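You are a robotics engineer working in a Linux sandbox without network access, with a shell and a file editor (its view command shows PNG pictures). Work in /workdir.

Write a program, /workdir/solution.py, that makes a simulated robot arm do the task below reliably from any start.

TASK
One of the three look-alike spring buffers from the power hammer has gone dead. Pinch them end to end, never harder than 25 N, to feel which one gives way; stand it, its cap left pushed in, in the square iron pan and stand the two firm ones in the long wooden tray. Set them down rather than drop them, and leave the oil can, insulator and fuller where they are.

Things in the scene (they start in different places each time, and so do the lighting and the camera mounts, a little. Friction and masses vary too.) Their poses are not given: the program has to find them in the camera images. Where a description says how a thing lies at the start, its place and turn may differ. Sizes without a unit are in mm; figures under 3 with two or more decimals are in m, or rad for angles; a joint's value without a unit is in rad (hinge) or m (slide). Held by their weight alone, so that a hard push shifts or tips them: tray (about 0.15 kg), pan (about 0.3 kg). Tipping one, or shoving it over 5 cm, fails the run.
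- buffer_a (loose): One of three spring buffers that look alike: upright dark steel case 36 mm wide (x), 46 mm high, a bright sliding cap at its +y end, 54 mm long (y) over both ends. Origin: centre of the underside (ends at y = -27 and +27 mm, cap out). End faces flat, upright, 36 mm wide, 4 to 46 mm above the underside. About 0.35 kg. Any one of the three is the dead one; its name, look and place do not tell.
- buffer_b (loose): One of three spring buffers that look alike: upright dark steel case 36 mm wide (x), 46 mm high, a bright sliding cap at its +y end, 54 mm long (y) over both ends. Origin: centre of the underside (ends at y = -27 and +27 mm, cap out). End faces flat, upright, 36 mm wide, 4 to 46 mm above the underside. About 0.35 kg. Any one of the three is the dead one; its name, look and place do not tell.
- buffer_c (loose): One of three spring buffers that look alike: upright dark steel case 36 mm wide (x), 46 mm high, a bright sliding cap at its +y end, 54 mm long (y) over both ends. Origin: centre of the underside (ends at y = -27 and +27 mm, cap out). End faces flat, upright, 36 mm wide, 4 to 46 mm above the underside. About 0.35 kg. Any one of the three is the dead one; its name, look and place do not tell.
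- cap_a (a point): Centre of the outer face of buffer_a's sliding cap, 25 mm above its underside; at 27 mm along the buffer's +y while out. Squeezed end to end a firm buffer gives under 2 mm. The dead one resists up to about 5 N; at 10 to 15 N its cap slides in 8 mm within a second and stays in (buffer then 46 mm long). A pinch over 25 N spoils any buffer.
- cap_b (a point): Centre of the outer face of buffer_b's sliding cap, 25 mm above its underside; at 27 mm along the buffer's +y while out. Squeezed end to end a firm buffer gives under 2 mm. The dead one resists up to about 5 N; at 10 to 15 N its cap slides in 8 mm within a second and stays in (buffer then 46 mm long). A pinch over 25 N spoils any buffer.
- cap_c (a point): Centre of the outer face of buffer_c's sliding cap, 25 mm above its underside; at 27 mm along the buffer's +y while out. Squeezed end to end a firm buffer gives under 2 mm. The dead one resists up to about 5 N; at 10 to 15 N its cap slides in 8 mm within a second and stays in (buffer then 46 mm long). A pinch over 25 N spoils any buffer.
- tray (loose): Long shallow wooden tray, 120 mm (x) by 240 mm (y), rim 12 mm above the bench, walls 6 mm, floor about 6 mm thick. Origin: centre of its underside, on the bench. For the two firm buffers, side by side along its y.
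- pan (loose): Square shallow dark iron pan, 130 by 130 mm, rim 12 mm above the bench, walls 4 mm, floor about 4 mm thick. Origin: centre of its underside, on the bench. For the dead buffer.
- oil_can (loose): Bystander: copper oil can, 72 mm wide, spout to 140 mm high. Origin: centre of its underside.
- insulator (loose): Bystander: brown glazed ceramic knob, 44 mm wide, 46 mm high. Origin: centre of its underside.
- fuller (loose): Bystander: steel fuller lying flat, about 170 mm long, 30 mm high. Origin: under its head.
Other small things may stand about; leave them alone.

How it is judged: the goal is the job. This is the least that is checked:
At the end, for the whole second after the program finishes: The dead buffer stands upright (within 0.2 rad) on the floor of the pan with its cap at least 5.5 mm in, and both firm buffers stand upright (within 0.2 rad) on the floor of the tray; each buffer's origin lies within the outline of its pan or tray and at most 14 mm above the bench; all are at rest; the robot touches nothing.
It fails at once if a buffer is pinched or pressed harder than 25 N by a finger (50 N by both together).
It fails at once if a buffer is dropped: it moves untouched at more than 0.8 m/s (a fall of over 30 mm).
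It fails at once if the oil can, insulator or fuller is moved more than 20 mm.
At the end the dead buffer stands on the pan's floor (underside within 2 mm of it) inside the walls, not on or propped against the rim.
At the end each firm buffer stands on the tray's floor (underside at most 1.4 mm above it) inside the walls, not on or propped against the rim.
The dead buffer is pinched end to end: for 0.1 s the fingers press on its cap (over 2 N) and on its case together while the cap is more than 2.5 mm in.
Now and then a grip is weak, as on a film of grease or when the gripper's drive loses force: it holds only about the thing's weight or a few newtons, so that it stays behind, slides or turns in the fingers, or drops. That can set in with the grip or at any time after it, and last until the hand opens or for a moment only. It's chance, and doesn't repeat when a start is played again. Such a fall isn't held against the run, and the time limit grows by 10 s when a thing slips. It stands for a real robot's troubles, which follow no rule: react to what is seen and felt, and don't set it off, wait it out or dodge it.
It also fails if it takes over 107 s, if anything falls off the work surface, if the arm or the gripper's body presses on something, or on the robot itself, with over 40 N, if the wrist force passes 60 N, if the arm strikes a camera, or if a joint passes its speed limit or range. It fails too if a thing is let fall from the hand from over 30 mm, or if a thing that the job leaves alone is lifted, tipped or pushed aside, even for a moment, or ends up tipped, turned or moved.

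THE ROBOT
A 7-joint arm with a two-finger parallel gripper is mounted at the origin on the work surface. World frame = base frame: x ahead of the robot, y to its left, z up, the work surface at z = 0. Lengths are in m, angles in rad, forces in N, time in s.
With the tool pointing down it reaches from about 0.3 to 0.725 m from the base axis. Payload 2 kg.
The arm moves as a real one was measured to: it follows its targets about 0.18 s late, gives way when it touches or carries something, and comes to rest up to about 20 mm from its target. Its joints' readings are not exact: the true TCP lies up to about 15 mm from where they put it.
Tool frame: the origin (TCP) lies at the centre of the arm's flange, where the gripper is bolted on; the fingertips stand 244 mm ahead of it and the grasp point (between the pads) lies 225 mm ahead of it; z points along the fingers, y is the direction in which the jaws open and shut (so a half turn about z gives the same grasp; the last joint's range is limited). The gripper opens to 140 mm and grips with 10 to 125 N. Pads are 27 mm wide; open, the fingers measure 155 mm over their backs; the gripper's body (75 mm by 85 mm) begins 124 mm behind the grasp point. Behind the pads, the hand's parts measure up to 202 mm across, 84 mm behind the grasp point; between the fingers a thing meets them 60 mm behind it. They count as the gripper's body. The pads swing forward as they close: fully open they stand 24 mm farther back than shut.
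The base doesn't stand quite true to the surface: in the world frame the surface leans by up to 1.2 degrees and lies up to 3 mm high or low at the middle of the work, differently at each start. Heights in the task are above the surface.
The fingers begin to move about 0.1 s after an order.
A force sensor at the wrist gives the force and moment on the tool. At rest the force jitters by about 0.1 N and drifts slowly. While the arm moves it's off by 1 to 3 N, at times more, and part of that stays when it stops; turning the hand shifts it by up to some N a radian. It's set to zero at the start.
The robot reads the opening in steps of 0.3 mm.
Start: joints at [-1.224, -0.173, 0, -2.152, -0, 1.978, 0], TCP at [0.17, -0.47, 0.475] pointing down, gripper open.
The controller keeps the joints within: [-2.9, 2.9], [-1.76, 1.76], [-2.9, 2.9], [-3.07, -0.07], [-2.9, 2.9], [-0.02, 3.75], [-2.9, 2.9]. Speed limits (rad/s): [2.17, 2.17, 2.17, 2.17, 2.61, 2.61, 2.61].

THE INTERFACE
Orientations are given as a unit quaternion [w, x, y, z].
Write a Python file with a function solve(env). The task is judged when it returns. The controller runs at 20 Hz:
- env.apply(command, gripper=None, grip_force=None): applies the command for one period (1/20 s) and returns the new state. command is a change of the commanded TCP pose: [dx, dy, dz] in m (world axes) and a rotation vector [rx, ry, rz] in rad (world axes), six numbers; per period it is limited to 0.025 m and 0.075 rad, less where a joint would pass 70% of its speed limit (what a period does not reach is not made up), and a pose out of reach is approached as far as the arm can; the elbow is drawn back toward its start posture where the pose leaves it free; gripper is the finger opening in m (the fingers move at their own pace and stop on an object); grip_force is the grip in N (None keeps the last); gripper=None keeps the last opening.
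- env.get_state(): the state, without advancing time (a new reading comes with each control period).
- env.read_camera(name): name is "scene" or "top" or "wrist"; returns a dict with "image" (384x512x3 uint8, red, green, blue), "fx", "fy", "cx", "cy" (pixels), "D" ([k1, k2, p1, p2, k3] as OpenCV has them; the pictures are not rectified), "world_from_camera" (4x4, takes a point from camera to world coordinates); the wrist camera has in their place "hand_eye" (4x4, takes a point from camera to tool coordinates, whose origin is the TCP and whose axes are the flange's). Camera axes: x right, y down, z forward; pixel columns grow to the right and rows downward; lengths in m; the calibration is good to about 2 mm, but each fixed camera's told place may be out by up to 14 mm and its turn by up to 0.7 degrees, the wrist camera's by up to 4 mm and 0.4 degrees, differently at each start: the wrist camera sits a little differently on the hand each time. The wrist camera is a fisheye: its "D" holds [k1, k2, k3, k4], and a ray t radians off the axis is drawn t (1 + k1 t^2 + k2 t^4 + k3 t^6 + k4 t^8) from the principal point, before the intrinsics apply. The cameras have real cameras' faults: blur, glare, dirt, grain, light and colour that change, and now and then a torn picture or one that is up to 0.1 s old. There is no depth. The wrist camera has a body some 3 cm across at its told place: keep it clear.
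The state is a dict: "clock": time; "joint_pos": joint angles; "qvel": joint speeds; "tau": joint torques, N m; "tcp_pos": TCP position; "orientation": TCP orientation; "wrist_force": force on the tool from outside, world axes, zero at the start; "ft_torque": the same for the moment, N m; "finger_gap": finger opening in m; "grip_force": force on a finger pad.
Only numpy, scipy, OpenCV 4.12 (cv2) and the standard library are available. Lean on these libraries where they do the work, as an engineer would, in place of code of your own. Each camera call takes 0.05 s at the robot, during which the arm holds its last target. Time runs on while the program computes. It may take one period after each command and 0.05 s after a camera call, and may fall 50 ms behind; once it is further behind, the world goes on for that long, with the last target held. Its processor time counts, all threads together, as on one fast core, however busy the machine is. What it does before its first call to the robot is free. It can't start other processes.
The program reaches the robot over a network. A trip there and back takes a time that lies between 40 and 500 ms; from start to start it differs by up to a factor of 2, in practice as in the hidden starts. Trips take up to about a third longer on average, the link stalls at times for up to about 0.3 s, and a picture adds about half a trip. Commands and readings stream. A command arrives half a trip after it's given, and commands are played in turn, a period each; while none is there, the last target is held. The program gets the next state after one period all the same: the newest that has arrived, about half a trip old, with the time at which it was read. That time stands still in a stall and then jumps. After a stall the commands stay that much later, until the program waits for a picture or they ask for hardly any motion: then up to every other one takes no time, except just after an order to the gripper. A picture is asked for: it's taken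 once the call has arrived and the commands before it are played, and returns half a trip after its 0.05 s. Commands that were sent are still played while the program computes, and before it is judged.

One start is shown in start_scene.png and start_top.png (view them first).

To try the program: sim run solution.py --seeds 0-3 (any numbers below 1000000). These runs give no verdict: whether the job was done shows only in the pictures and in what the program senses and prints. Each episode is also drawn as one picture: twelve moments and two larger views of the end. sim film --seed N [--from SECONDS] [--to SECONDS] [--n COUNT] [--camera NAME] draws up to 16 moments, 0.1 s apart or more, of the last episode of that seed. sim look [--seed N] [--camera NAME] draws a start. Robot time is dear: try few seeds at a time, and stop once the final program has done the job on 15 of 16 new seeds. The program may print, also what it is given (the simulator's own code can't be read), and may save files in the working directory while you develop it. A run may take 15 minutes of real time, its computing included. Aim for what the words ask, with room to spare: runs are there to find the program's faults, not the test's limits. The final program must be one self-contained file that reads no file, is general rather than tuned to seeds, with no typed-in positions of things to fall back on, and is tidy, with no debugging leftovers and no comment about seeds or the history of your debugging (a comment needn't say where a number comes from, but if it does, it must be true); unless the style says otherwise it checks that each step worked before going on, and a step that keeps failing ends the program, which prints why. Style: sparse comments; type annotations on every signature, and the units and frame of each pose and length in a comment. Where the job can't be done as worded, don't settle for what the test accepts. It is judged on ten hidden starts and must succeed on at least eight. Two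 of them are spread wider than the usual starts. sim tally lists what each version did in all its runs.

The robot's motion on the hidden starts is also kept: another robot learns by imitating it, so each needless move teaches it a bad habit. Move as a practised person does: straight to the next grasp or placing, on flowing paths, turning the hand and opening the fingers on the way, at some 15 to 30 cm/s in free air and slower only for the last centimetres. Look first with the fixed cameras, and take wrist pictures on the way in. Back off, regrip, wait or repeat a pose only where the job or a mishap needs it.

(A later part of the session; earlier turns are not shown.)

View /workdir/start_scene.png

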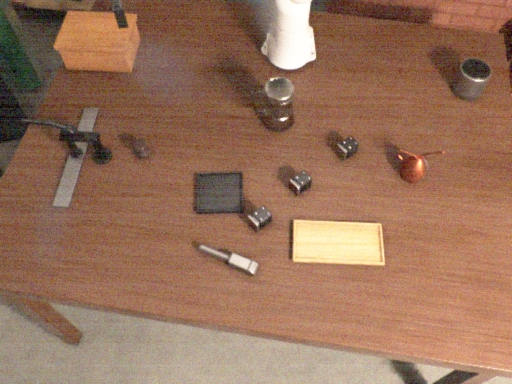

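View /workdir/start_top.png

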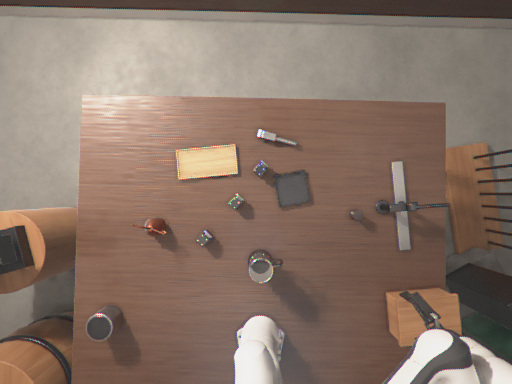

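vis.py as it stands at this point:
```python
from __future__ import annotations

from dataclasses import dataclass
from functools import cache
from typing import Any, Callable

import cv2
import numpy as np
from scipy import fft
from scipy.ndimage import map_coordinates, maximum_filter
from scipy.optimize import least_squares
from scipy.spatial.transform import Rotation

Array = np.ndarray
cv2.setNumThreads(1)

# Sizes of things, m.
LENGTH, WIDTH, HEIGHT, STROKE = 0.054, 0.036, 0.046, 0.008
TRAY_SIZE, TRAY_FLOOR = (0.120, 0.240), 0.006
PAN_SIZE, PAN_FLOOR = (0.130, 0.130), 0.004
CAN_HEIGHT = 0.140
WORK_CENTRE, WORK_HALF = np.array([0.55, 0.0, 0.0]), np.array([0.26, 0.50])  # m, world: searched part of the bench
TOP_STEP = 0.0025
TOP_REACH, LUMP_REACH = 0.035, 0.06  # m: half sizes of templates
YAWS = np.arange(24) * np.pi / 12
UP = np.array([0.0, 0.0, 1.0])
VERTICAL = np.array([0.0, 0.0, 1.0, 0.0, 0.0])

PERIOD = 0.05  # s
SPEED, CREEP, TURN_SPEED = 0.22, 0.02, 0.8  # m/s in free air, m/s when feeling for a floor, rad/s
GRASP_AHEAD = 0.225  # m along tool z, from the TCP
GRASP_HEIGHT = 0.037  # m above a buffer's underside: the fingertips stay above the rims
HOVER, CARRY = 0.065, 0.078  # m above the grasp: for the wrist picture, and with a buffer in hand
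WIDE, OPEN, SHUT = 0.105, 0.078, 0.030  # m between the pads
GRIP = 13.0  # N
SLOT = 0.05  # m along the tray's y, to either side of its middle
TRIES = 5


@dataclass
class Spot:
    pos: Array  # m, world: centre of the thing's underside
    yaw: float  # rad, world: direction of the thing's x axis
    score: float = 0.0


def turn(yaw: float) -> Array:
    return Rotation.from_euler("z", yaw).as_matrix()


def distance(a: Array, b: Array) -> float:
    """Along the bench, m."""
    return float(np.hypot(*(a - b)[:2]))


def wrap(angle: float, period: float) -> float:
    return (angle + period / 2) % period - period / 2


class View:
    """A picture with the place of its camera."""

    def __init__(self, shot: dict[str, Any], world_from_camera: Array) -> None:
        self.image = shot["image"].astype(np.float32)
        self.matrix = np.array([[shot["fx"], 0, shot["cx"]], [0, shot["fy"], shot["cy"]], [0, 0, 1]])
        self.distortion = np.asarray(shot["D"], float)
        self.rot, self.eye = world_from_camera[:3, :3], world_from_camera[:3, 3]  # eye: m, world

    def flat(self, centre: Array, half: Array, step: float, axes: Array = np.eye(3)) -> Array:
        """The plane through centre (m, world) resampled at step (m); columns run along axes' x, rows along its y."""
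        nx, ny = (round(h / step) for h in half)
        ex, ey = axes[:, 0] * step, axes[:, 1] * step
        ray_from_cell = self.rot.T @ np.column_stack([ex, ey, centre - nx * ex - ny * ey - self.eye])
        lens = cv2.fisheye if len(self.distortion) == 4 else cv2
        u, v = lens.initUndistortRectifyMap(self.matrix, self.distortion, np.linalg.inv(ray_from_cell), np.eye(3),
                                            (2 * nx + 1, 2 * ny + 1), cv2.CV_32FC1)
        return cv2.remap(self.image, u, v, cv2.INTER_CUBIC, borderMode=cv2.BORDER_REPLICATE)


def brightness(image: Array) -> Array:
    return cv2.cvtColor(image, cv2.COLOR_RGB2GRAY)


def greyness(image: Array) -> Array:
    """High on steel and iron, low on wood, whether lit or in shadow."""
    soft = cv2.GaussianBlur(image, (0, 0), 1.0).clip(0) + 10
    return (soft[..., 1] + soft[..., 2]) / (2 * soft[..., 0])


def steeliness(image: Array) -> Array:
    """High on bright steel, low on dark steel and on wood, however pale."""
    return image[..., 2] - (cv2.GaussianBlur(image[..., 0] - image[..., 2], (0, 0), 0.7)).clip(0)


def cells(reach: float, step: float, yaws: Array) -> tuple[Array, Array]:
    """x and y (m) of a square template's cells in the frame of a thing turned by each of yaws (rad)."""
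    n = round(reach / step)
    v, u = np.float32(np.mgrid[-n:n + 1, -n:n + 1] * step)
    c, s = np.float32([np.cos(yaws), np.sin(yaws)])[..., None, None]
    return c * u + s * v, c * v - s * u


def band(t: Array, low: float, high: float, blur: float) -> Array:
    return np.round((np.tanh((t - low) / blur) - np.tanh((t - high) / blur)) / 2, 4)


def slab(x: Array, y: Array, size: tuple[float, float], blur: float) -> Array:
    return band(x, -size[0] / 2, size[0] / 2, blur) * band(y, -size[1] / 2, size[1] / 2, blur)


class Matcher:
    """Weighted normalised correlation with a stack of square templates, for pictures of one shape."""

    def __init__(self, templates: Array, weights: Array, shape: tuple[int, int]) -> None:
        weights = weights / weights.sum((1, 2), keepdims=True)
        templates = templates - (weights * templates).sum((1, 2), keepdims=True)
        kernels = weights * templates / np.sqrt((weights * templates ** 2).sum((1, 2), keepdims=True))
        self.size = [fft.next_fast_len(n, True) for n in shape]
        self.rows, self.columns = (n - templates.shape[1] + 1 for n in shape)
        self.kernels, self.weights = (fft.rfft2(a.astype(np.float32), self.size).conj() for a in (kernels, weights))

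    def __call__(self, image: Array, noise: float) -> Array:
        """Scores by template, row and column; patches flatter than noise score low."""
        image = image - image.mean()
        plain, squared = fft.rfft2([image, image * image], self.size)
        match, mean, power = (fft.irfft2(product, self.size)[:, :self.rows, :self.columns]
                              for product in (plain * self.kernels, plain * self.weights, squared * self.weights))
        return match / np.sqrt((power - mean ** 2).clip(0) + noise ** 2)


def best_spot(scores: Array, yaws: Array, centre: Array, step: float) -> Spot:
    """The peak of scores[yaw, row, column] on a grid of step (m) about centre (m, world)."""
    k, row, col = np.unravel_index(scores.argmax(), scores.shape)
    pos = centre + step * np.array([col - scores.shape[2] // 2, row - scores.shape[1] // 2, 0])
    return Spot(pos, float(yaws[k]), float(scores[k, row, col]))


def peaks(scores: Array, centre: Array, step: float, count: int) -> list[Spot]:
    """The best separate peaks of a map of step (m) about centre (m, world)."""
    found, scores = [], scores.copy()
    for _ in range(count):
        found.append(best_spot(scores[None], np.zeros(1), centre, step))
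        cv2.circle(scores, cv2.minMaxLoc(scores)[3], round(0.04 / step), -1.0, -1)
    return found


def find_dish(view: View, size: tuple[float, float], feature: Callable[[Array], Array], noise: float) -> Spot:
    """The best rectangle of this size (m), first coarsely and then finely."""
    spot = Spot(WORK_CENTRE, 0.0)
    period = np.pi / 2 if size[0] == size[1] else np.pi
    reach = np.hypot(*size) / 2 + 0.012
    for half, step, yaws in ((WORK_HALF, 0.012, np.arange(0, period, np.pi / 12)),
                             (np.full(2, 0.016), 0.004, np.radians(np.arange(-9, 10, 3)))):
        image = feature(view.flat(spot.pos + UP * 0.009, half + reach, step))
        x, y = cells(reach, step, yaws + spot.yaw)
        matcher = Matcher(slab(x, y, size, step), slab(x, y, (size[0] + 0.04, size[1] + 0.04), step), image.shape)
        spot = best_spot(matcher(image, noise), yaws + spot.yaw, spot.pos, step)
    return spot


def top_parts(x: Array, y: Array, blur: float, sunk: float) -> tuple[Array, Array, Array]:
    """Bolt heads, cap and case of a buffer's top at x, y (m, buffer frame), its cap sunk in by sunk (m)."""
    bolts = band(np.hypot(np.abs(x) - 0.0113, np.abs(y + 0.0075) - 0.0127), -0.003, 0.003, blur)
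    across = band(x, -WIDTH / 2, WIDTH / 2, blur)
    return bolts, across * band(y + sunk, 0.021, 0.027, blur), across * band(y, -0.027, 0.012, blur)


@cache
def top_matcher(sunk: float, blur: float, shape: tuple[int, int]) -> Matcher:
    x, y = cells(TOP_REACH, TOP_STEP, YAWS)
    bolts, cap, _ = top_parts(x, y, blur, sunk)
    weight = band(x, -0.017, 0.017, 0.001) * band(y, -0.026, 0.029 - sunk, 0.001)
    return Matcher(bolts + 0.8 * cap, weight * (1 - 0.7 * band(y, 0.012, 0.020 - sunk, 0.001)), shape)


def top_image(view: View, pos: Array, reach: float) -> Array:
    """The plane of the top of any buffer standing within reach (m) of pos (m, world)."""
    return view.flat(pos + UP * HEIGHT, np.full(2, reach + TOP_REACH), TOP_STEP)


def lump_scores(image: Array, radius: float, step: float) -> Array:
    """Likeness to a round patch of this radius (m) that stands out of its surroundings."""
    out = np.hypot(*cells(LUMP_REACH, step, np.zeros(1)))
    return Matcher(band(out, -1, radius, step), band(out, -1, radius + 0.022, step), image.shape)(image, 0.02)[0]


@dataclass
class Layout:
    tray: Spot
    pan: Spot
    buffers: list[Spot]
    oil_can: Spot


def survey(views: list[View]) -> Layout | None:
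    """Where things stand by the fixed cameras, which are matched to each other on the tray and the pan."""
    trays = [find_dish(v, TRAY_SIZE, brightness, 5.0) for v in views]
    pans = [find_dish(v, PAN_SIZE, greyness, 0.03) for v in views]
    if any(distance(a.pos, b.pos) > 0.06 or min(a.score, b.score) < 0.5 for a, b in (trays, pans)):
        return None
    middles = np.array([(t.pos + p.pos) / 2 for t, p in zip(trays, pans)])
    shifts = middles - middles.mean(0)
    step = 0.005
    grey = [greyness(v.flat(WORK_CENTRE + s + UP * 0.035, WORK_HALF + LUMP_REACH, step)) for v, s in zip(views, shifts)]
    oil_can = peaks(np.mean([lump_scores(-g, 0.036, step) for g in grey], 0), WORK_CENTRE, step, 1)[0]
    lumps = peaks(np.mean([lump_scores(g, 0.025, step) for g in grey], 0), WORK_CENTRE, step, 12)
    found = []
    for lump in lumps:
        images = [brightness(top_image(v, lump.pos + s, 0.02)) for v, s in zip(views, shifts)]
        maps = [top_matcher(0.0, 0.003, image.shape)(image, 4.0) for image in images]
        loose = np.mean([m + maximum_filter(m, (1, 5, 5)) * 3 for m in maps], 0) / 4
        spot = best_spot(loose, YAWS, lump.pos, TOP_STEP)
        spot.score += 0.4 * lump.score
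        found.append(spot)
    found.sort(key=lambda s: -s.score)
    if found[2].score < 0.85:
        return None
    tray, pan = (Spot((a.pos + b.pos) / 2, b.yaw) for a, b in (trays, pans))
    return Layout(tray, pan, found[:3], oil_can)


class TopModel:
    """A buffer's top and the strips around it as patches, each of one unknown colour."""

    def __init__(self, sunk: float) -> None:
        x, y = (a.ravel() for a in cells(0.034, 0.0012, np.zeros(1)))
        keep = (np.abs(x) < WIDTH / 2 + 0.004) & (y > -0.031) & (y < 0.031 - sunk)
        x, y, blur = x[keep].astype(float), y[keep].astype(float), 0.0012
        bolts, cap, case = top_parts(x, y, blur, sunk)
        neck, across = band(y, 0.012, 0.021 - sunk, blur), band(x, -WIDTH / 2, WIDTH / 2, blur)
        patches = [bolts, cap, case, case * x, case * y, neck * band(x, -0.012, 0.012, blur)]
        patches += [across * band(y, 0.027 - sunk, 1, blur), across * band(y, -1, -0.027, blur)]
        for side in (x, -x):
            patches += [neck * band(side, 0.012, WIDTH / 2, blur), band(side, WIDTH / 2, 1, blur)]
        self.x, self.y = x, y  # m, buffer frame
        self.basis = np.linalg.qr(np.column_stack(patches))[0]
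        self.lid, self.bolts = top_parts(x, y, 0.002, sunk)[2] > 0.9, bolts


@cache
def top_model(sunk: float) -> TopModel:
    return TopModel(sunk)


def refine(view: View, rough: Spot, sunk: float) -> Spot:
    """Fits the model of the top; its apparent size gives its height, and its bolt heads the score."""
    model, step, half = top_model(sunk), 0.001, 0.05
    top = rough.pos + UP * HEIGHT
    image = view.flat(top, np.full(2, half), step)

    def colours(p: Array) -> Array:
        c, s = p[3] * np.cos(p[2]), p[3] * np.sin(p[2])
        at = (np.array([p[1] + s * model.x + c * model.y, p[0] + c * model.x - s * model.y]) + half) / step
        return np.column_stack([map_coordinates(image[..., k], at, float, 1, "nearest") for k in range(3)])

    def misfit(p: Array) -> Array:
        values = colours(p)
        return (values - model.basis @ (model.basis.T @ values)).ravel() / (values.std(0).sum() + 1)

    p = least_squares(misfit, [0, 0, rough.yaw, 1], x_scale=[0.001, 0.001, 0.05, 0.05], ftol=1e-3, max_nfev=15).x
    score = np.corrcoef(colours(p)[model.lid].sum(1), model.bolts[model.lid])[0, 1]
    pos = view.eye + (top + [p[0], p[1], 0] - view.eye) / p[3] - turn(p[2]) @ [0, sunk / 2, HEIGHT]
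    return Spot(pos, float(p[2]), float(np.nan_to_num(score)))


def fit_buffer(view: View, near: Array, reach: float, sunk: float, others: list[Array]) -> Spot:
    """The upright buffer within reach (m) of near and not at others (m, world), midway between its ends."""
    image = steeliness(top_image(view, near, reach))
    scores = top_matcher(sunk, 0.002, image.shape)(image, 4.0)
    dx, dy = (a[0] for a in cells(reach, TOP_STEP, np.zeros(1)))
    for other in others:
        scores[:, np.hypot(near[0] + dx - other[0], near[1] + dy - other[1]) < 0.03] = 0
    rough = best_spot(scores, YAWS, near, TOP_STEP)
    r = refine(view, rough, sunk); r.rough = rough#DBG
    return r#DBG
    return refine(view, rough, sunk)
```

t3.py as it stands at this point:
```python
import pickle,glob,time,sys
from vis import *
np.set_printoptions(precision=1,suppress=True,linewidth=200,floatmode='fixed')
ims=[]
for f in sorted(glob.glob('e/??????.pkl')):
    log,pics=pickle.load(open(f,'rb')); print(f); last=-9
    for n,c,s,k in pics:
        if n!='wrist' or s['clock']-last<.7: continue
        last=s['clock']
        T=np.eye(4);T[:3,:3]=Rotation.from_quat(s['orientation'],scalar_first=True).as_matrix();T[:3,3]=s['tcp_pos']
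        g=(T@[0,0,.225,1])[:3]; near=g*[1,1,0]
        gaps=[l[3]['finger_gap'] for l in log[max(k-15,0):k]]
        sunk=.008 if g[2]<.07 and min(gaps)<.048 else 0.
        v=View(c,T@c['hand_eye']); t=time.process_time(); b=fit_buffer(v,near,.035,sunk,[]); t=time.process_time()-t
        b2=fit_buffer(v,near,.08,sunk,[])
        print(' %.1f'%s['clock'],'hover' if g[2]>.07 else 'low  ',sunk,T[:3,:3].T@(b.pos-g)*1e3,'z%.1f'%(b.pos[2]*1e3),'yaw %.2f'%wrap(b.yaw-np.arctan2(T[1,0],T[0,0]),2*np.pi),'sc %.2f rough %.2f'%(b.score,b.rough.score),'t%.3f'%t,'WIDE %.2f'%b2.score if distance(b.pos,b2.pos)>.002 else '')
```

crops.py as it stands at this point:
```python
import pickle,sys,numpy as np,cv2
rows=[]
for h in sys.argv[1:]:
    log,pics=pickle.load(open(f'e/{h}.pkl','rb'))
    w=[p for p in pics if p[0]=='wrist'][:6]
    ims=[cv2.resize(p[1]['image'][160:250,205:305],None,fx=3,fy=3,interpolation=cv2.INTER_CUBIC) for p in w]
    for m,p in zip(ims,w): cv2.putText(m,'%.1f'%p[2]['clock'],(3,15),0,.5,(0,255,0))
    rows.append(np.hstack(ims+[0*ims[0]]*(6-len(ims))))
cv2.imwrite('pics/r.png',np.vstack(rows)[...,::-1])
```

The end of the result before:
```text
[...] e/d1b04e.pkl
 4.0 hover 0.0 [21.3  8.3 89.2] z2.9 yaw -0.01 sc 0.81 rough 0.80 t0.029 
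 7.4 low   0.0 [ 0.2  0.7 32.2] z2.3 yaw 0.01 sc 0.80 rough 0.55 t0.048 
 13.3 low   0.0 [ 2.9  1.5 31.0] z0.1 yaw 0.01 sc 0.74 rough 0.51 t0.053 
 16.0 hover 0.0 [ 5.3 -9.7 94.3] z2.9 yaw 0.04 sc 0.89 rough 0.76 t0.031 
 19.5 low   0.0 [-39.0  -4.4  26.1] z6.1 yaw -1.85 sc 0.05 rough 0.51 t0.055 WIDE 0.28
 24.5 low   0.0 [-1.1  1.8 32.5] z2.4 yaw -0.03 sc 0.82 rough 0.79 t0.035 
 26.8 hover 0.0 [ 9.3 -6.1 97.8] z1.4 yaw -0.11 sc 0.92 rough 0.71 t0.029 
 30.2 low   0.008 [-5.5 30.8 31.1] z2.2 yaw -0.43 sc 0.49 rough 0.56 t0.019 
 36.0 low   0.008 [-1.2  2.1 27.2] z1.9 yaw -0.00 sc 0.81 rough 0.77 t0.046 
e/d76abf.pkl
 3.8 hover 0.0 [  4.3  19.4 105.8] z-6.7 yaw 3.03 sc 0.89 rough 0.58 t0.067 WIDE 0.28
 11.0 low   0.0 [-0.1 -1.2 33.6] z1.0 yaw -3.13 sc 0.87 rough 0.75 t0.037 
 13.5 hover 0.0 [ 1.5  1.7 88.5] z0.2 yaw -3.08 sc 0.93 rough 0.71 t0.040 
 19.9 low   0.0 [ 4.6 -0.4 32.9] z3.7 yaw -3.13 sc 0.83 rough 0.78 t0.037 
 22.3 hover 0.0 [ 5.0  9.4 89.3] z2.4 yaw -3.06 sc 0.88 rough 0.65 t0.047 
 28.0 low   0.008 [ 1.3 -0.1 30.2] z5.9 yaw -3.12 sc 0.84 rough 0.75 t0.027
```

```bash
cd /workdir; python3 - <<'E'
s=open('vis.py').read()
s=s.replace("def top_matcher(sunk: float, blur: float, shape: tuple[int, int]) -> Matcher:\n    x, y = cells(TOP_REACH, TOP_STEP, YAWS)\n    bolts, cap, _ = top_parts(x, y, blur, sunk)\n    weight = band(x, -0.017, 0.017, 0.001) * band(y, -0.026, 0.029 - sunk, 0.001)\n    return Matcher(bolts + 0.8 * cap, weight * (1 - 0.7 * band(y, 0.012, 0.020 - sunk, 0.001)), shape)",
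'''def far_matcher(shape: tuple[int, int]) -> Matcher:
    x, y = cells(TOP_REACH, TOP_STEP, YAWS)
    bolts, cap, _ = top_parts(x, y, 0.003, 0.0)
    weight = band(x, -0.017, 0.017, 0.001) * band(y, -0.026, 0.030, 0.001)
    return Matcher(bolts + 0.8 * cap, weight * (1 - 0.7 * band(y, 0.012, 0.020, 0.001)), shape)


@cache
def near_matchers(sunk: float, shape: tuple[int, int]) -> tuple[Matcher, Matcher]:
    """One for the bolt heads on the lid, one for the whole top against its surroundings."""
    x, y = cells(TOP_REACH, TOP_STEP, YAWS)
    bolts, cap, case = top_parts(x, y, 0.0025, sunk)
    lid = band(x, -0.0155, 0.0155, 0.0007) * band(y, -0.0245, 0.0095, 0.0007)
    whole = band(x, -0.020, 0.020, 0.001) * band(y, -0.032, 0.032 - sunk, 0.001)
    return Matcher(bolts, lid, shape), Matcher(0.7 * bolts + cap + 0.3 * case, whole, shape)''')
s=s.replace("top_matcher(0.0, 0.003, image.shape)","far_matcher(image.shape)")
a=s.index('def fit_buffer(')
s=s[:a]+'''def fit_buffer(view: View, near: Array, reach: float, sunk: float, others: list[Array]) -> Spot | None:
    """The upright buffer within reach (m) of near and not at others (m, world), midway between its ends."""
    image = cv2.GaussianBlur(top_image(view, near, reach), (0, 0), 0.6)
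    lid, whole = near_matchers(sunk, image.shape[:2])
    scores = lid(brightness(image), 2.0) + whole(steeliness(image), 4.0)
    dx, dy = (a[0] for a in cells(reach, TOP_STEP, np.zeros(1)))
    for other in others:
        scores[:, np.hypot(near[0] + dx - other[0], near[1] + dy - other[1]) < 0.03] = 0
    for _ in range(3):
        rough = best_spot(scores, YAWS, near, TOP_STEP)
        spot = refine(view, rough, sunk)
        spot.rough = rough; spot.k = _; spot.flip = scores[(np.argmin(abs(YAWS - rough.yaw)) + 12) % 24].max()#DBG
        if spot.score > 0.65:
            return spot
        scores[:, np.hypot(near[0] + dx - rough.pos[0], near[1] + dy - rough.pos[1]) < 0.006] = 0
    return None
'''
open('vis.py','w').write(s)
s=open('t3.py').read()
s=s.replace("        print(' %.1f'","        if b is None or b2 is None: print('  NONE',s['clock'],b,b2); continue\n        print(' %.1f'").replace("'t%.3f'%t,","'flip %.2f'%b.flip,b.k,b2.k,")
open('t3.py','w').write(s)
E
python3 t3.py
```

```text
e/2a4190.pkl
 3.9 hover 0.0 [  0.7   6.1 107.4] z-8.3 yaw -0.06 sc 0.92 rough 1.54 flip 1.10 0 0 
 9.8 low   0.008 [ 1.7 -3.5 33.0] z-0.5 yaw 0.03 sc 0.84 rough 1.37 flip 0.77 0 0 
 11.8 hover 0.0 [-2.0 -6.1 94.8] z-4.4 yaw 3.05 sc 0.84 rough 1.47 flip 1.07 0 0 
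 18.1 low   0.0 [ 5.0 -3.7 32.1] z4.9 yaw 3.13 sc 0.82 rough 1.28 flip 0.77 0 0 
 19.5 hover 0.0 [-2.4  0.6 98.8] z5.1 yaw -3.12 sc 0.87 rough 1.34 flip 1.05 0 0 
 20.7 hover 0.0 [  1.1  -1.5 100.3] z1.7 yaw -3.11 sc 0.85 rough 1.28 flip 1.04 0 0 
 21.8 hover 0.0 [  1.1  -1.5 100.1] z1.7 yaw -3.11 sc 0.87 rough 1.28 flip 1.05 0 0 
 23.0 hover 0.0 [ 0.8 -1.5 99.1] z2.6 yaw -3.11 sc 0.89 rough 1.30 flip 1.06 0 0 
e/40df46.pkl
 4.2 hover 0.0 [-7.6  9.7 99.8] z-3.3 yaw 0.14 sc 0.92 rough 1.53 flip 1.11 0 0 
 10.8 low   0.0 [ 1.9 -1.4 32.5] z2.6 yaw 0.01 sc 0.89 rough 1.32 flip 0.95 0 0 
 12.5 hover 0.0 [-8.6 -2.6 98.1] z7.6 yaw 0.01 sc 0.91 rough 1.58 flip 1.21 0 0 
 14.9 hover 0.0 [-5.5 -6.8 95.2] z8.2 yaw 0.01 sc 0.90 rough 1.60 flip 1.22 0 0 
 20.5 low   0.0 [ 0.2 -1.7 27.5] z2.3 yaw 0.02 sc 0.88 rough 1.28 flip 0.93 0 0 
 22.2 hover 0.0 [-6.5 -1.1 92.4] z8.7 yaw 0.01 sc 0.90 rough 1.54 flip 1.18 0 0 
 23.5 hover 0.0 [-5.9 -0.5 96.7] z4.3 yaw 0.01 sc 0.91 rough 1.50 flip 1.20 0 0 
e/4e86c1.pkl
 3.6 hover 0.0 [ 13.2  22.4 103.9] z-6.6 yaw -3.10 sc 0.92 rough 1.58 flip 1.20 0 0 
 10.9 low   0.0 [ 5.2 -3.8 34.3] z-4.3 yaw 3.12 sc 0.87 rough 1.21 flip 0.94 0 0 
 12.5 hover 0.0 [ -2.4  -7.4 109.1] z-10.4 yaw 3.12 sc 0.92 rough 1.20 flip 1.03 0 0 
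 15.0 hover 0.0 [-0.4 14.8 86.7] z-4.4 yaw -3.14 sc 0.88 rough 1.32 flip 0.99 0 0 
 21.6 low   0.0 [-8.0 -2.4 28.2] z-5.3 yaw 3.10 sc 0.90 rough 1.12 flip 1.01 0 0 
 24.2 hover 0.0 [-2.4 -1.8 94.0] z-3.5 yaw -3.08 sc 0.91 rough 1.49 flip 1.15 0 0 
 30.4 low   0.0 [ 6.3 -2.4 35.8] z-4.2 yaw -3.13 sc 0.86 rough 1.22 flip 1.11 0 0 
 32.2 hover 0.0 [  0.4  -6.7 105.9] z-7.2 yaw -3.13 sc 0.91 rough 1.28 flip 1.04 0 0 
 37.5 low   0.0 [ 3.9 -2.3 23.6] z-7.6 yaw -3.14 sc 0.82 rough 1.17 flip 0.91 0 0 
 39.3 hover 0.0 [-3.0 -4.2 92.5] z-6.2 yaw -3.14 sc 0.86 rough 1.17 flip 0.94 0 0 
 44.6 low   0.0 [ 3.5 -2.2 25.1] z-8.4 yaw -3.14 sc 0.84 rough 1.23 flip 1.03 0 0 
 46.3 hover 0.0 [-3.3 -4.0 94.1] z-6.9 yaw -3.13 sc 0.87 rough 1.21 flip 0.91 0 0 
 48.6 hover 0.0 [-1.9  6.7 83.2] z-0.5 yaw -3.12 sc 0.90 rough 1.50 flip 1.24 0 0 
e/541cd3.pkl
 3.2 hover 0.0 [17.0 -0.9 88.4] z3.6 yaw -3.11 sc 0.91 rough 1.65 flip 1.12 0 0 
 6.7 low   0.0 [ 5.4 -1.8 36.1] z-4.5 yaw 3.13 sc 0.76 rough 1.29 flip 0.98 0 0 
 12.9 low   0.0 [ 5.8 -0.4 30.9] z8.0 yaw -3.13 sc 0.92 rough 1.44 flip 0.94 0 0 
 15.2 hover 0.0 [-4.3 -1.3 89.6] z4.3 yaw -3.08 sc 0.95 rough 1.53 flip 1.12 0 0 
 18.6 low   0.008 [ 0.5 -2.1 30.6] z2.8 yaw 3.13 sc 0.89 rough 1.54 flip 0.91 0 0 
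 24.5 low   0.008 [-0.9 -1.7 22.5] z5.5 yaw 3.13 sc 0.92 rough 1.39 flip 0.91 0 0 
 27.3 hover 0.0 [ 1.0  0.3 93.8] z1.4 yaw 3.14 sc 0.96 rough 1.81 flip 1.34 0 0 
 30.9 low   0.0 [ 4.6 -1.7 35.0] z-4.0 yaw 3.12 sc 0.79 rough 1.38 flip 1.12 0 0 
 36.3 low   0.0 [ 2.4 -2.4 32.8] z6.2 yaw 3.14 sc 0.85 rough 1.35 flip 0.88 0 0 
e/6a0109.pkl
 4.3 hover 0.0 [19.9  6.8 99.1] z-2.7 yaw 0.08 sc 0.89 rough 1.54 flip 1.06 0 0 
 13.1 low   0.008 [-4.7 -2.1 35.3] z0.8 yaw -0.02 sc 0.84 rough 1.22 flip 0.75 0 0 
 15.0 hover 0.0 [-3.8 -4.7 96.3] z-1.1 yaw -0.02 sc 0.85 rough 1.59 flip 1.16 0 0 
 21.9 low   0.0 [ 5.0 -0.1 34.3] z1.7 yaw 0.04 sc 0.86 rough 1.44 flip 1.09 0 0 
 23.6 hover 0.0 [ -4.7   1.1 103.6] z1.7 yaw 0.01 sc 0.88 rough 1.69 flip 1.27 0 0 
 29.1 low   0.0 [ 1.4 -2.1 28.2] z-0.5 yaw 0.04 sc 0.87 rough 1.51 flip 1.11 0 0 
 30.9 hover 0.0 [-6.4  2.9 97.5] z2.9 yaw 0.03 sc 0.83 rough 1.41 flip 1.11 0 0 
 36.4 low   0.0 [ 1.6 -1.9 31.2] z-0.8 yaw 0.04 sc 0.86 rough 1.43 flip 1.02 0 0 
 38.2 hover 0.0 [ -2.6  -0.4 100.2] z0.1 yaw 0.03 sc 0.85 rough 1.48 flip 1.16 0 0 
 43.6 low   0.0 [ 2.5 -1.8 33.4] z-1.6 yaw 0.03 sc 0.90 rough 1.53 flip 1.11 0 0 
 45.3 hover 0.0 [ -2.7  -0.4 107.8] z-1.1 yaw 0.02 sc 0.86 rough 1.48 flip 1.07 0 0 
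 51.5 low   0.0 [ 1.0 -2.1 27.6] z0.1 yaw 0.02 sc 0.87 rough 1.46 flip 1.05 0 0 
e/a9ce6e.pkl
 4.0 hover 0.0 [ 1.3  7.6 93.4] z4.8 yaw 3.02 sc 0.92 rough 1.36 flip 1.10 0 0 
 10.8 low   0.0 [ 2.2 -3.4 35.5] z5.9 yaw -3.13 sc 0.83 rough 1.46 flip 0.92 0 0 
 13.2 hover 0.0 [ 0.9  7.9 97.3] z3.3 yaw -0.11 sc 0.95 rough 1.52 flip 1.20 0 0 
 20.1 low   0.0 [ 0.9 -2.0 29.5] z7.7 yaw 0.02 sc 0.94 rough 1.58 flip 1.30 0 0 
 23.0 hover 0.0 [ 7.3  7.6 94.7] z4.6 yaw -0.04 sc 0.96 rough 1.66 flip 1.38 0 0 
 28.8 low   0.008 [ 0.9 -1.7 31.9] z7.0 yaw 0.02 sc 0.94 rough 1.54 flip 0.92 0 0 
 31.1 hover 0.0 [ 0.1 -7.6 97.0] z6.4 yaw 0.04 sc 0.96 rough 1.55 flip 1.26 0 0 
 33.4 hover 0.0 [ -4.0 -12.5  95.8] z8.4 yaw -0.03 sc 0.93 rough 1.65 flip 1.30 0 0 
 35.9 hover 0.0 [-3.8 -9.4 97.5] z7.2 yaw -0.06 sc 0.95 rough 1.41 flip 1.06 0 0 
 37.1 hover 0.0 [-3.3 -9.2 98.8] z5.8 yaw -0.06 sc 0.96 rough 1.41 flip 1.10 0 0 
 42.5 low   0.0 [-1.1 -2.8 24.3] z4.9 yaw 0.03 sc 0.93 rough 1.70 flip 1.28 0 0 
e/d1b04e.pkl
 4.0 hover 0.0 [21.3  8.3 89.2] z2.9 yaw -0.01 sc 0.81 rough 1.59 flip 1.11 0 0 
 7.4 low   0.0 [-0.6  0.5 30.7] z3.8 yaw 0.02 sc 0.79 rough 1.21 flip 1.05 0 0 
 13.3 low   0.0 [ 2.9  1.5 31.0] z0.1 yaw 0.01 sc 0.74 rough 1.26 flip 0.94 0 0 
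 16.0 hover 0.0 [ 5.3 -9.7 94.3] z2.9 yaw 0.04 sc 0.89 rough 1.59 flip 1.16 0 0 
 19.5 low   0.0 [-0.3  0.8 32.9] z-0.7 yaw 0.01 sc 0.85 rough 1.24 flip 0.94 0 0 
 24.5 low   0.0 [-1.1  1.8 32.5] z2.4 yaw -0.03 sc 0.82 rough 1.53 flip 0.99 0 0 
 26.8 hover 0.0 [ 9.3 -6.1 97.8] z1.4 yaw -0.11 sc 0.92 rough 1.53 flip 1.06 0 0 
 30.2 low   0.008 [-0.8  0.9 31.5] z1.6 yaw 0.04 sc 0.73 rough 1.12 flip 0.81 0 0 
 36.0 low   0.008 [-1.2  2.1 27.2] z1.9 yaw -0.00 sc 0.81 rough 1.53 flip 0.83 0 0 
e/d76abf.pkl
 3.8 hover 0.0 [  4.2  19.4 105.5] z-6.4 yaw 3.03 sc 0.89 rough 1.33 flip 1.02 0 0 
 11.0 low   0.0 [-0.1 -1.2 33.6] z1.0 yaw -3.13 sc 0.87 rough 1.29 flip 0.94 0 0 
 13.5 hover 0.0 [ 1.5  1.7 88.5] z0.2 yaw -3.08 sc 0.93 rough 1.57 flip 1.16 0 0 
 19.9 low   0.0 [ 4.6 -0.4 32.9] z3.7 yaw -3.13 sc 0.83 rough 1.31 flip 0.84 0 0 
 22.3 hover 0.0 [ 5.0  9.4 89.3] z2.4 yaw -3.06 sc 0.88 rough 1.43 flip 1.09 0 0 
 28.0 low   0.008 [ 1.3 -0.1 30.2] z5.9 yaw -3.12 sc 0.84 rough 1.40 flip 0.79 0 0
```

```bash
cd /workdir; python3 - <<'E'
s=open('vis.py').read()
a=s.index('def find_dish(');b=s.index('def top_parts(')
s=s[:a]+'''def match_dish(view: View, dish: Dish, near: Array, half: Array, step: float, yaws: Array) -> Spot:
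    """The best fit of the dish's outline within half (m, world x and y) of near (m, world), on a grid of step (m)."""
    reach = np.hypot(*dish.size) / 2 + 0.012
    image = dish.feature(view.flat(near + UP * 0.009, half + reach, step))
    x, y = cells(reach, step, yaws)
    weight = slab(x, y, (dish.size[0] + 0.04, dish.size[1] + 0.04), step)
    return best_spot(Matcher(slab(x, y, dish.size, step), weight, image.shape)(image, dish.noise), yaws, near, step)


def find_dish(view: View, dish: Dish) -> Spot:
    rough = match_dish(view, dish, WORK_CENTRE, WORK_HALF, 0.012, YAWS[:12])
    return match_dish(view, dish, rough.pos, np.full(2, 0.016), 0.004, rough.yaw + np.radians(np.arange(-9, 10, 3)))


'''+s[b:]
s=s.replace("def cells(",'''@dataclass(frozen=True)
class Dish:
    size: tuple[float, float]  # m, outside, along its x and y
    wall: float  # m, also the thickness of its floor
    feature: Callable[[Array], Array]
    noise: float


TRAY = Dish((0.120, 0.240), 0.006, brightness, 5.0)
PAN = Dish((0.130, 0.130), 0.004, greyness, 0.03)


def cells(''',1)
s=s.replace("find_dish(v, TRAY_SIZE, brightness, 5.0)","find_dish(v, TRAY)").replace("find_dish(v, PAN_SIZE, greyness, 0.03)","find_dish(v, PAN)")
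s=s.replace("TRAY_SIZE, TRAY_FLOOR = (0.120, 0.240), 0.006\nPAN_SIZE, PAN_FLOOR = (0.130, 0.130), 0.004\n","")
open('vis.py','w').write(s)
E
cat > t4.py <<'E'
import pickle,glob,time,sys
from vis import *
np.set_printoptions(precision=1,suppress=True,linewidth=200,floatmode='fixed')
ims=[]
for f in sorted(glob.glob('e/??????.pkl')):
    log,pics=pickle.load(open(f,'rb')); print(f); last=-9
    L=survey([View(p[1],p[1]['world_from_camera']) for p in pics[:2]])
    for n,c,s,k in pics:
        if n!='wrist' or s['clock']-last<.7: continue
        last=s['clock']
        T=np.eye(4);T[:3,:3]=Rotation.from_quat(s['orientation'],scalar_first=True).as_matrix();T[:3,3]=s['tcp_pos']
        g=(T@[0,0,.225,1])[:3]; near=g*[1,1,0]
        for D,sp in((TRAY,L.tray),(PAN,L.pan)):
          if np.all(np.abs(turn(sp.yaw).T@(g-sp.pos))[:2]<np.array(D.size)/2):
            v=View(c,T@c['hand_eye']); t=time.process_time()
            r=match_dish(v,D,sp.pos,np.full(2,.036),.004,sp.yaw+np.radians([-4,0,4])); t=time.process_time()-t
            print(' %.1f'%s['clock'],'pan ' if D is PAN else 'tray','%.2f'%g[2],(r.pos-sp.pos)[:2]*1e3,(turn(sp.yaw).T@(g-r.pos))[:2]*1e3,'%.2f %.3f'%(r.score,t))
            if len(ims)<40:
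                m=v.flat(r.pos+UP*.009,np.array([.1,.14]),.0013,turn(r.yaw)).clip(0,255).astype(np.uint8); h=np.array(D.size)/2/.0013; cc=np.array(m.shape[1::-1])//2
                cv2.rectangle(m,(cc-h).astype(int),(cc+h).astype(int),(0,255,0)); ims.append(m)
ims+=[0*m]*(40-len(ims))
cv2.imwrite('pics/r.png',np.vstack([np.hstack(ims[i:i+10]) for i in range(0,40,10)])[...,::-1])
E
python3 t4.py
```

View /workdir/pics/r.png

```text
e/2a4190.pkl
 9.8 pan  0.03 [-4.0  0.0] [-0.5  3.6] 0.89 0.002
 18.1 tray 0.04 [ 4.0 -8.0] [-10.0  53.4] 0.51 0.003
 19.5 tray 0.10 [ 4.0 -8.0] [-4.8 57.1] 0.66 0.003
 20.7 tray 0.10 [ 4.0 -8.0] [-6.5 55.6] 0.65 0.003
 21.8 tray 0.10 [ 4.0 -8.0] [-6.5 55.6] 0.65 0.003
 23.0 tray 0.10 [ 4.0 -8.0] [-6.6 55.5] 0.65 0.003
e/40df46.pkl
 10.8 tray 0.04 [-8.0 -4.0] [ -3.6 -51.6] 0.44 0.002
 12.5 tray 0.11 [-4.0 -4.0] [ -0.4 -53.1] 0.65 0.002
 14.9 tray 0.10 [-4.0 -4.0] [ -2.5 -62.8] 0.65 0.002
 20.5 tray 0.03 [-4.0 -4.0] [ -1.4 -48.8] 0.45 0.002
 22.2 tray 0.10 [-4.0 -8.0] [  1.5 -45.3] 0.63 0.002
 23.5 tray 0.10 [-4.0 -8.0] [  1.3 -45.3] 0.64 0.002
e/4e86c1.pkl
 10.9 tray 0.03 [ -4.0 -16.0] [ -2.8 -50.1] 0.47 0.002
 12.5 tray 0.10 [ -4.0 -16.0] [  4.4 -51.1] 0.64 0.002
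 15.0 tray 0.08 [ -4.0 -16.0] [  5.4 -33.1] 0.60 0.002
 21.6 tray 0.02 [ -4.0 -16.0] [  2.0 -51.7] 0.48 0.002
 30.4 tray 0.03 [ -4.0 -20.0] [-2.6 51.8] 0.35 0.002
 32.2 tray 0.10 [ -4.0 -20.0] [ 1.4 47.6] 0.52 0.002
 37.5 tray 0.02 [ -4.0 -16.0] [ 0.5 47.1] 0.31 0.002
 39.3 tray 0.09 [  0.0 -20.0] [ 0.1 49.9] 0.49 0.002
 44.6 tray 0.02 [ -4.0 -16.0] [ 0.3 47.6] 0.32 0.002
 46.3 tray 0.09 [  0.0 -20.0] [ 0.4 50.6] 0.50 0.002
 48.6 tray 0.08 [  0.0 -20.0] [ 1.1 65.2] 0.47 0.002
e/541cd3.pkl
 12.9 tray 0.04 [8.0 8.0] [-3.8 25.6] 0.66 0.002
 24.5 pan  0.03 [  4.0 -12.0] [2.5 4.4] 0.86 0.002
 36.3 tray 0.04 [-36.0 -16.0] [ 41.4 -48.3] 0.45 0.002
e/6a0109.pkl
 13.1 pan  0.04 [16.0 -8.0] [-7.4  6.6] 0.90 0.002
 21.9 tray 0.04 [-36.0  -8.0] [ 43.6 -47.3] 0.40 0.003
 23.6 tray 0.11 [  8.0 -12.0] [  6.3 -44.2] 0.63 0.003
 29.1 tray 0.03 [-36.0  -8.0] [ 47.5 -48.9] 0.40 0.003
 30.9 tray 0.10 [  8.0 -12.0] [  7.5 -42.1] 0.62 0.003
 36.4 tray 0.03 [-36.0  -8.0] [ 47.2 -50.4] 0.40 0.003
 38.2 tray 0.10 [ 12.0 -12.0] [  2.2 -46.1] 0.58 0.003
 43.6 tray 0.03 [-36.0  -8.0] [ 47.3 -49.8] 0.40 0.003
 45.3 tray 0.11 [ 12.0 -12.0] [  2.7 -45.8] 0.61 0.003
 51.5 tray 0.03 [-36.0  -8.0] [ 47.2 -50.1] 0.40 0.003
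e/a9ce6e.pkl
 10.8 tray 0.04 [-4.0 -4.0] [ -1.7 -45.1] 0.53 0.002
 20.1 tray 0.04 [ -4.0 -12.0] [-0.0 59.2] 0.39 0.003
 28.8 pan  0.04 [ 4.0 -4.0] [-7.1  1.1] 0.80 0.002
 31.1 tray 0.10 [  0.0 -12.0] [-3.4 53.0] 0.51 0.003
 33.4 tray 0.10 [  0.0 -12.0] [-1.1 45.6] 0.47 0.002
 35.9 tray 0.10 [  0.0 -12.0] [-0.6 45.1] 0.49 0.002
 37.1 tray 0.10 [  0.0 -12.0] [-0.9 45.2] 0.50 0.002
 42.5 tray 0.03 [ -4.0 -16.0] [ 5.3 66.4] 0.37 0.002
e/d1b04e.pkl
 13.3 tray 0.03 [-8.0  8.0] [-3.7 17.8] 0.59 0.003
 24.5 tray 0.03 [  0.0 -20.0] [ -8.6 -52.5] 0.50 0.003
 36.0 pan  0.03 [  0.0 -16.0] [-9.4  1.2] 0.79 0.002
e/d76abf.pkl
 11.0 tray 0.03 [  0.0 -12.0] [  0.9 -45.0] 0.54 0.003
 19.9 tray 0.04 [  4.0 -20.0] [-2.4 58.7] 0.41 0.003
 28.0 pan  0.04 [ 12.0 -12.0] [-8.1 -5.7] 0.88 0.002
```

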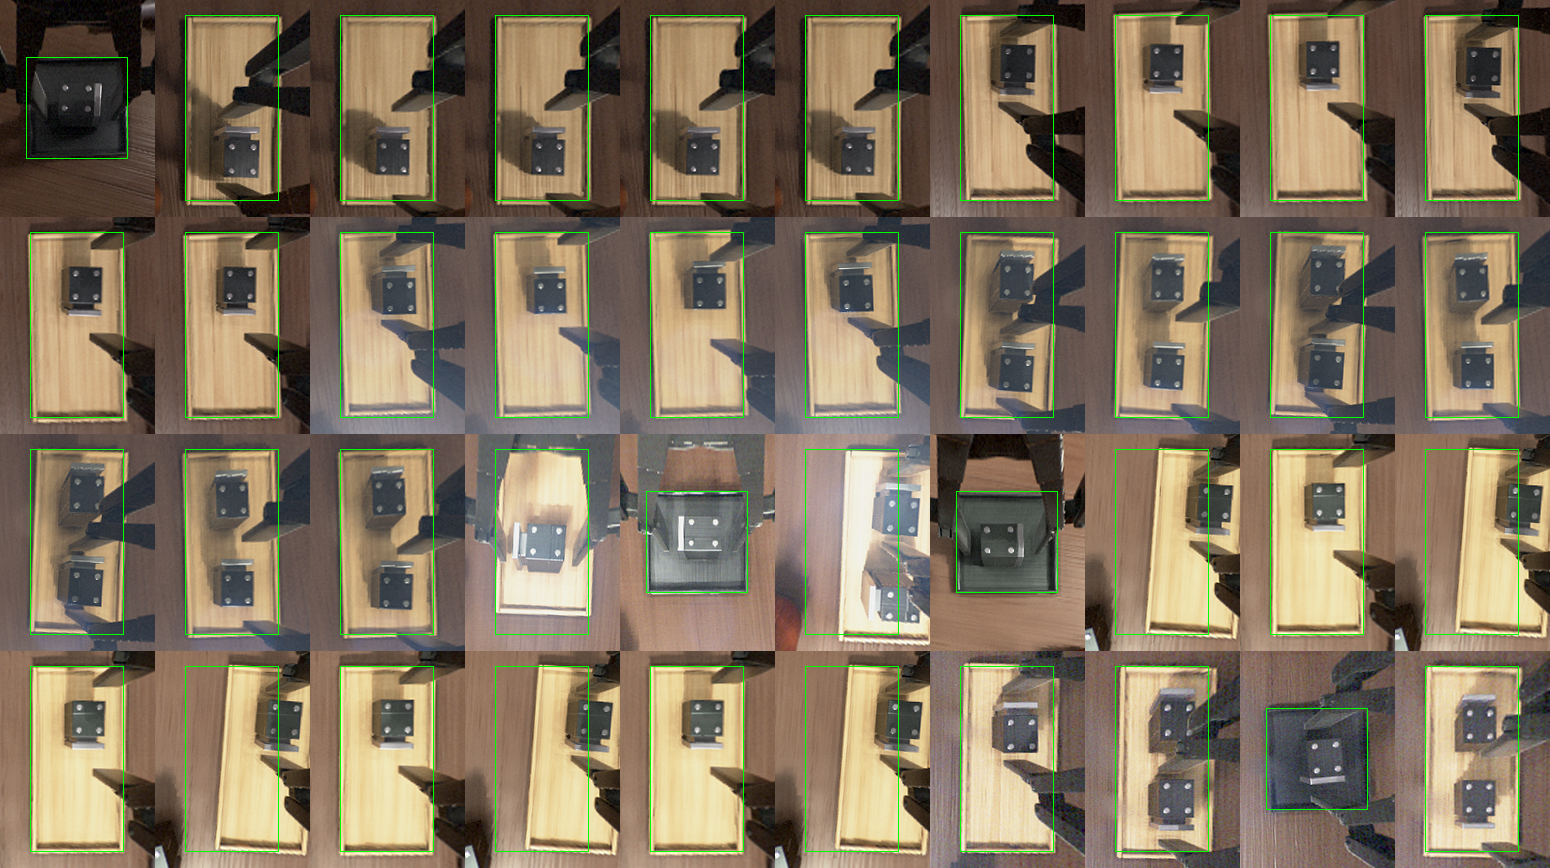

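```bash
cd /workdir; python3 - <<'E'
s=open('vis.py').read()
s=s.replace("def top_parts(",'''def recentre_dish(view: View, dish: Dish, spot: Spot) -> Array:
    """The dish's place (m, world) by those of its edges that the hand leaves in view."""
    step, slack, axes = 0.003, 10, turn(spot.yaw)
    half = np.array(dish.size) / 2 + slack * step
    image = dish.feature(view.flat(spot.pos + UP * 0.011, half, step, axes))
    shift = np.zeros(3)
    for axis, across in enumerate((image, image.T)):
        slope = np.gradient(across, axis=1)[slack:-slack] / (3 * dish.noise)
        edges = slope[:, :2 * slack + 1].clip(0, 1).mean(0) + (-slope[:, -2 * slack - 1:]).clip(0, 1).mean(0)
        shift[axis] = (np.convolve(edges, [1, 2, 1], "same").argmax() - slack) * step
    return spot.pos + axes @ shift


def top_parts(''',1)
open('vis.py','w').write(s)
s=open('t4.py').read()
s=s.replace("r=match_dish(v,D,sp.pos,np.full(2,.036),.004,sp.yaw+np.radians([-4,0,4]))","r=Spot(recentre_dish(v,D,sp),sp.yaw)")
open('t4.py','w').write(s)
E
python3 t4.py | cut -c1-50
```

View /workdir/pics/r.png

```text
e/2a4190.pkl
 9.8 pan  0.03 [-2.9  0.8] [-1.6  4.4] 0.00 0.002
 18.1 tray 0.04 [ 3.6 -5.7] [-9.8 51.0] 0.00 0.001
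 19.5 tray 0.10 [ 3.6 -5.7] [-4.6 54.7] 0.00 0.001
 20.7 tray 0.10 [ 3.6 -5.7] [-6.3 53.3] 0.00 0.001
 21.8 tray 0.10 [ 3.6 -5.7] [-6.4 53.2] 0.00 0.001
 23.0 tray 0.10 [ 3.6 -5.7] [-6.4 53.2] 0.00 0.001
e/40df46.pkl
 10.8 tray 0.04 [-2.7 -6.1] [ -8.8 -49.2] 0.00 0.0
 12.5 tray 0.11 [-2.7 -6.1] [ -1.6 -50.9] 0.00 0.0
 14.9 tray 0.10 [-2.7 -6.1] [ -3.8 -60.6] 0.00 0.0
 20.5 tray 0.03 [-2.7 -6.1] [ -2.6 -46.6] 0.00 0.0
 22.2 tray 0.10 [-2.7 -6.1] [  0.1 -47.1] 0.00 0.0
 23.5 tray 0.10 [-5.7 -6.3] [  2.9 -47.1] 0.00 0.0
e/4e86c1.pkl
 10.9 tray 0.03 [ -3.1 -18.7] [ -3.2 -47.3] 0.00 0
 12.5 tray 0.10 [ -3.1 -18.7] [  3.9 -48.2] 0.00 0
 15.0 tray 0.08 [ -3.1 -18.7] [  5.0 -30.2] 0.00 0
 21.6 tray 0.02 [ -3.1 -18.7] [  1.5 -48.9] 0.00 0
 30.4 tray 0.03 [ -0.6 -15.3] [-6.7 47.7] 0.00 0.0
 32.2 tray 0.10 [ -3.1 -18.7] [ 0.3 46.4] 0.00 0.0
 37.5 tray 0.02 [ -0.6 -15.3] [-2.9 46.9] 0.00 0.0
 39.3 tray 0.09 [ -0.1 -18.2] [-0.0 48.2] 0.00 0.0
 44.6 tray 0.02 [ -0.6 -15.3] [-3.1 47.4] 0.00 0.0
 46.3 tray 0.09 [ -0.1 -18.2] [ 0.2 48.8] 0.00 0.0
 48.6 tray 0.08 [ -0.1 -18.2] [ 0.9 63.4] 0.00 0.0
e/541cd3.pkl
 12.9 tray 0.04 [ 15.0 -18.0] [-10.8  51.6] 0.00 0
 24.5 pan  0.03 [  4.2 -11.6] [2.2 4.0] 0.00 0.001
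 36.3 tray 0.04 [12.0 -9.0] [ -6.6 -55.3] 0.00 0.0
e/6a0109.pkl
 13.1 pan  0.04 [13.9 -8.3] [-6.8  4.6] 0.00 0.001
 21.9 tray 0.04 [ 9.0 -9.0] [ -1.4 -46.3] 0.00 0.0
 23.6 tray 0.11 [  9.0 -12.0] [  5.3 -44.2] 0.00 0
 29.1 tray 0.03 [  9.0 -12.0] [  2.5 -44.9] 0.00 0
 30.9 tray 0.10 [  9.0 -12.0] [  6.5 -42.1] 0.00 0
 36.4 tray 0.03 [  9.0 -12.0] [  2.2 -46.4] 0.00 0
 38.2 tray 0.10 [12.0 -9.0] [  2.2 -49.1] 0.00 0.0
 43.6 tray 0.03 [  9.0 -12.0] [  2.3 -45.8] 0.00 0
 45.3 tray 0.11 [12.0 -9.0] [  2.7 -48.8] 0.00 0.0
 51.5 tray 0.03 [  9.0 -12.0] [  2.2 -46.1] 0.00 0
e/a9ce6e.pkl
 10.8 tray 0.04 [-3.0 -6.0] [ -2.7 -43.1] 0.00 0.0
 20.1 tray 0.04 [  0.0 -12.0] [-4.0 59.2] 0.00 0.0
 28.8 pan  0.04 [ 2.7 -6.1] [-5.9  3.3] 0.00 0.001
 31.1 tray 0.10 [  0.0 -12.0] [-3.4 53.0] 0.00 0.0
 33.4 tray 0.10 [  0.0 -15.0] [-1.1 48.6] 0.00 0.0
 35.9 tray 0.10 [  0.0 -15.0] [-0.6 48.1] 0.00 0.0
 37.1 tray 0.10 [  0.0 -12.0] [-0.9 45.2] 0.00 0.0
 42.5 tray 0.03 [  0.0 -12.0] [ 1.3 62.4] 0.00 0.0
e/d1b04e.pkl
 13.3 tray 0.03 [ -1.9 -21.1] [-8.3 47.2] 0.00 0.0
 24.5 tray 0.03 [  1.1 -21.0] [ -9.6 -51.4] 0.00 0
 36.0 pan  0.03 [ -0.1 -19.0] [-8.3  4.0] 0.00 0.0
e/d76abf.pkl
 11.0 tray 0.03 [  6.0 -15.0] [ -5.1 -42.0] 0.00 0
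 19.9 tray 0.04 [  6.0 -15.0] [-4.4 53.7] 0.00 0.0
 28.0 pan  0.04 [ 12.0 -12.0] [-8.1 -5.7] 0.00 0.0
```

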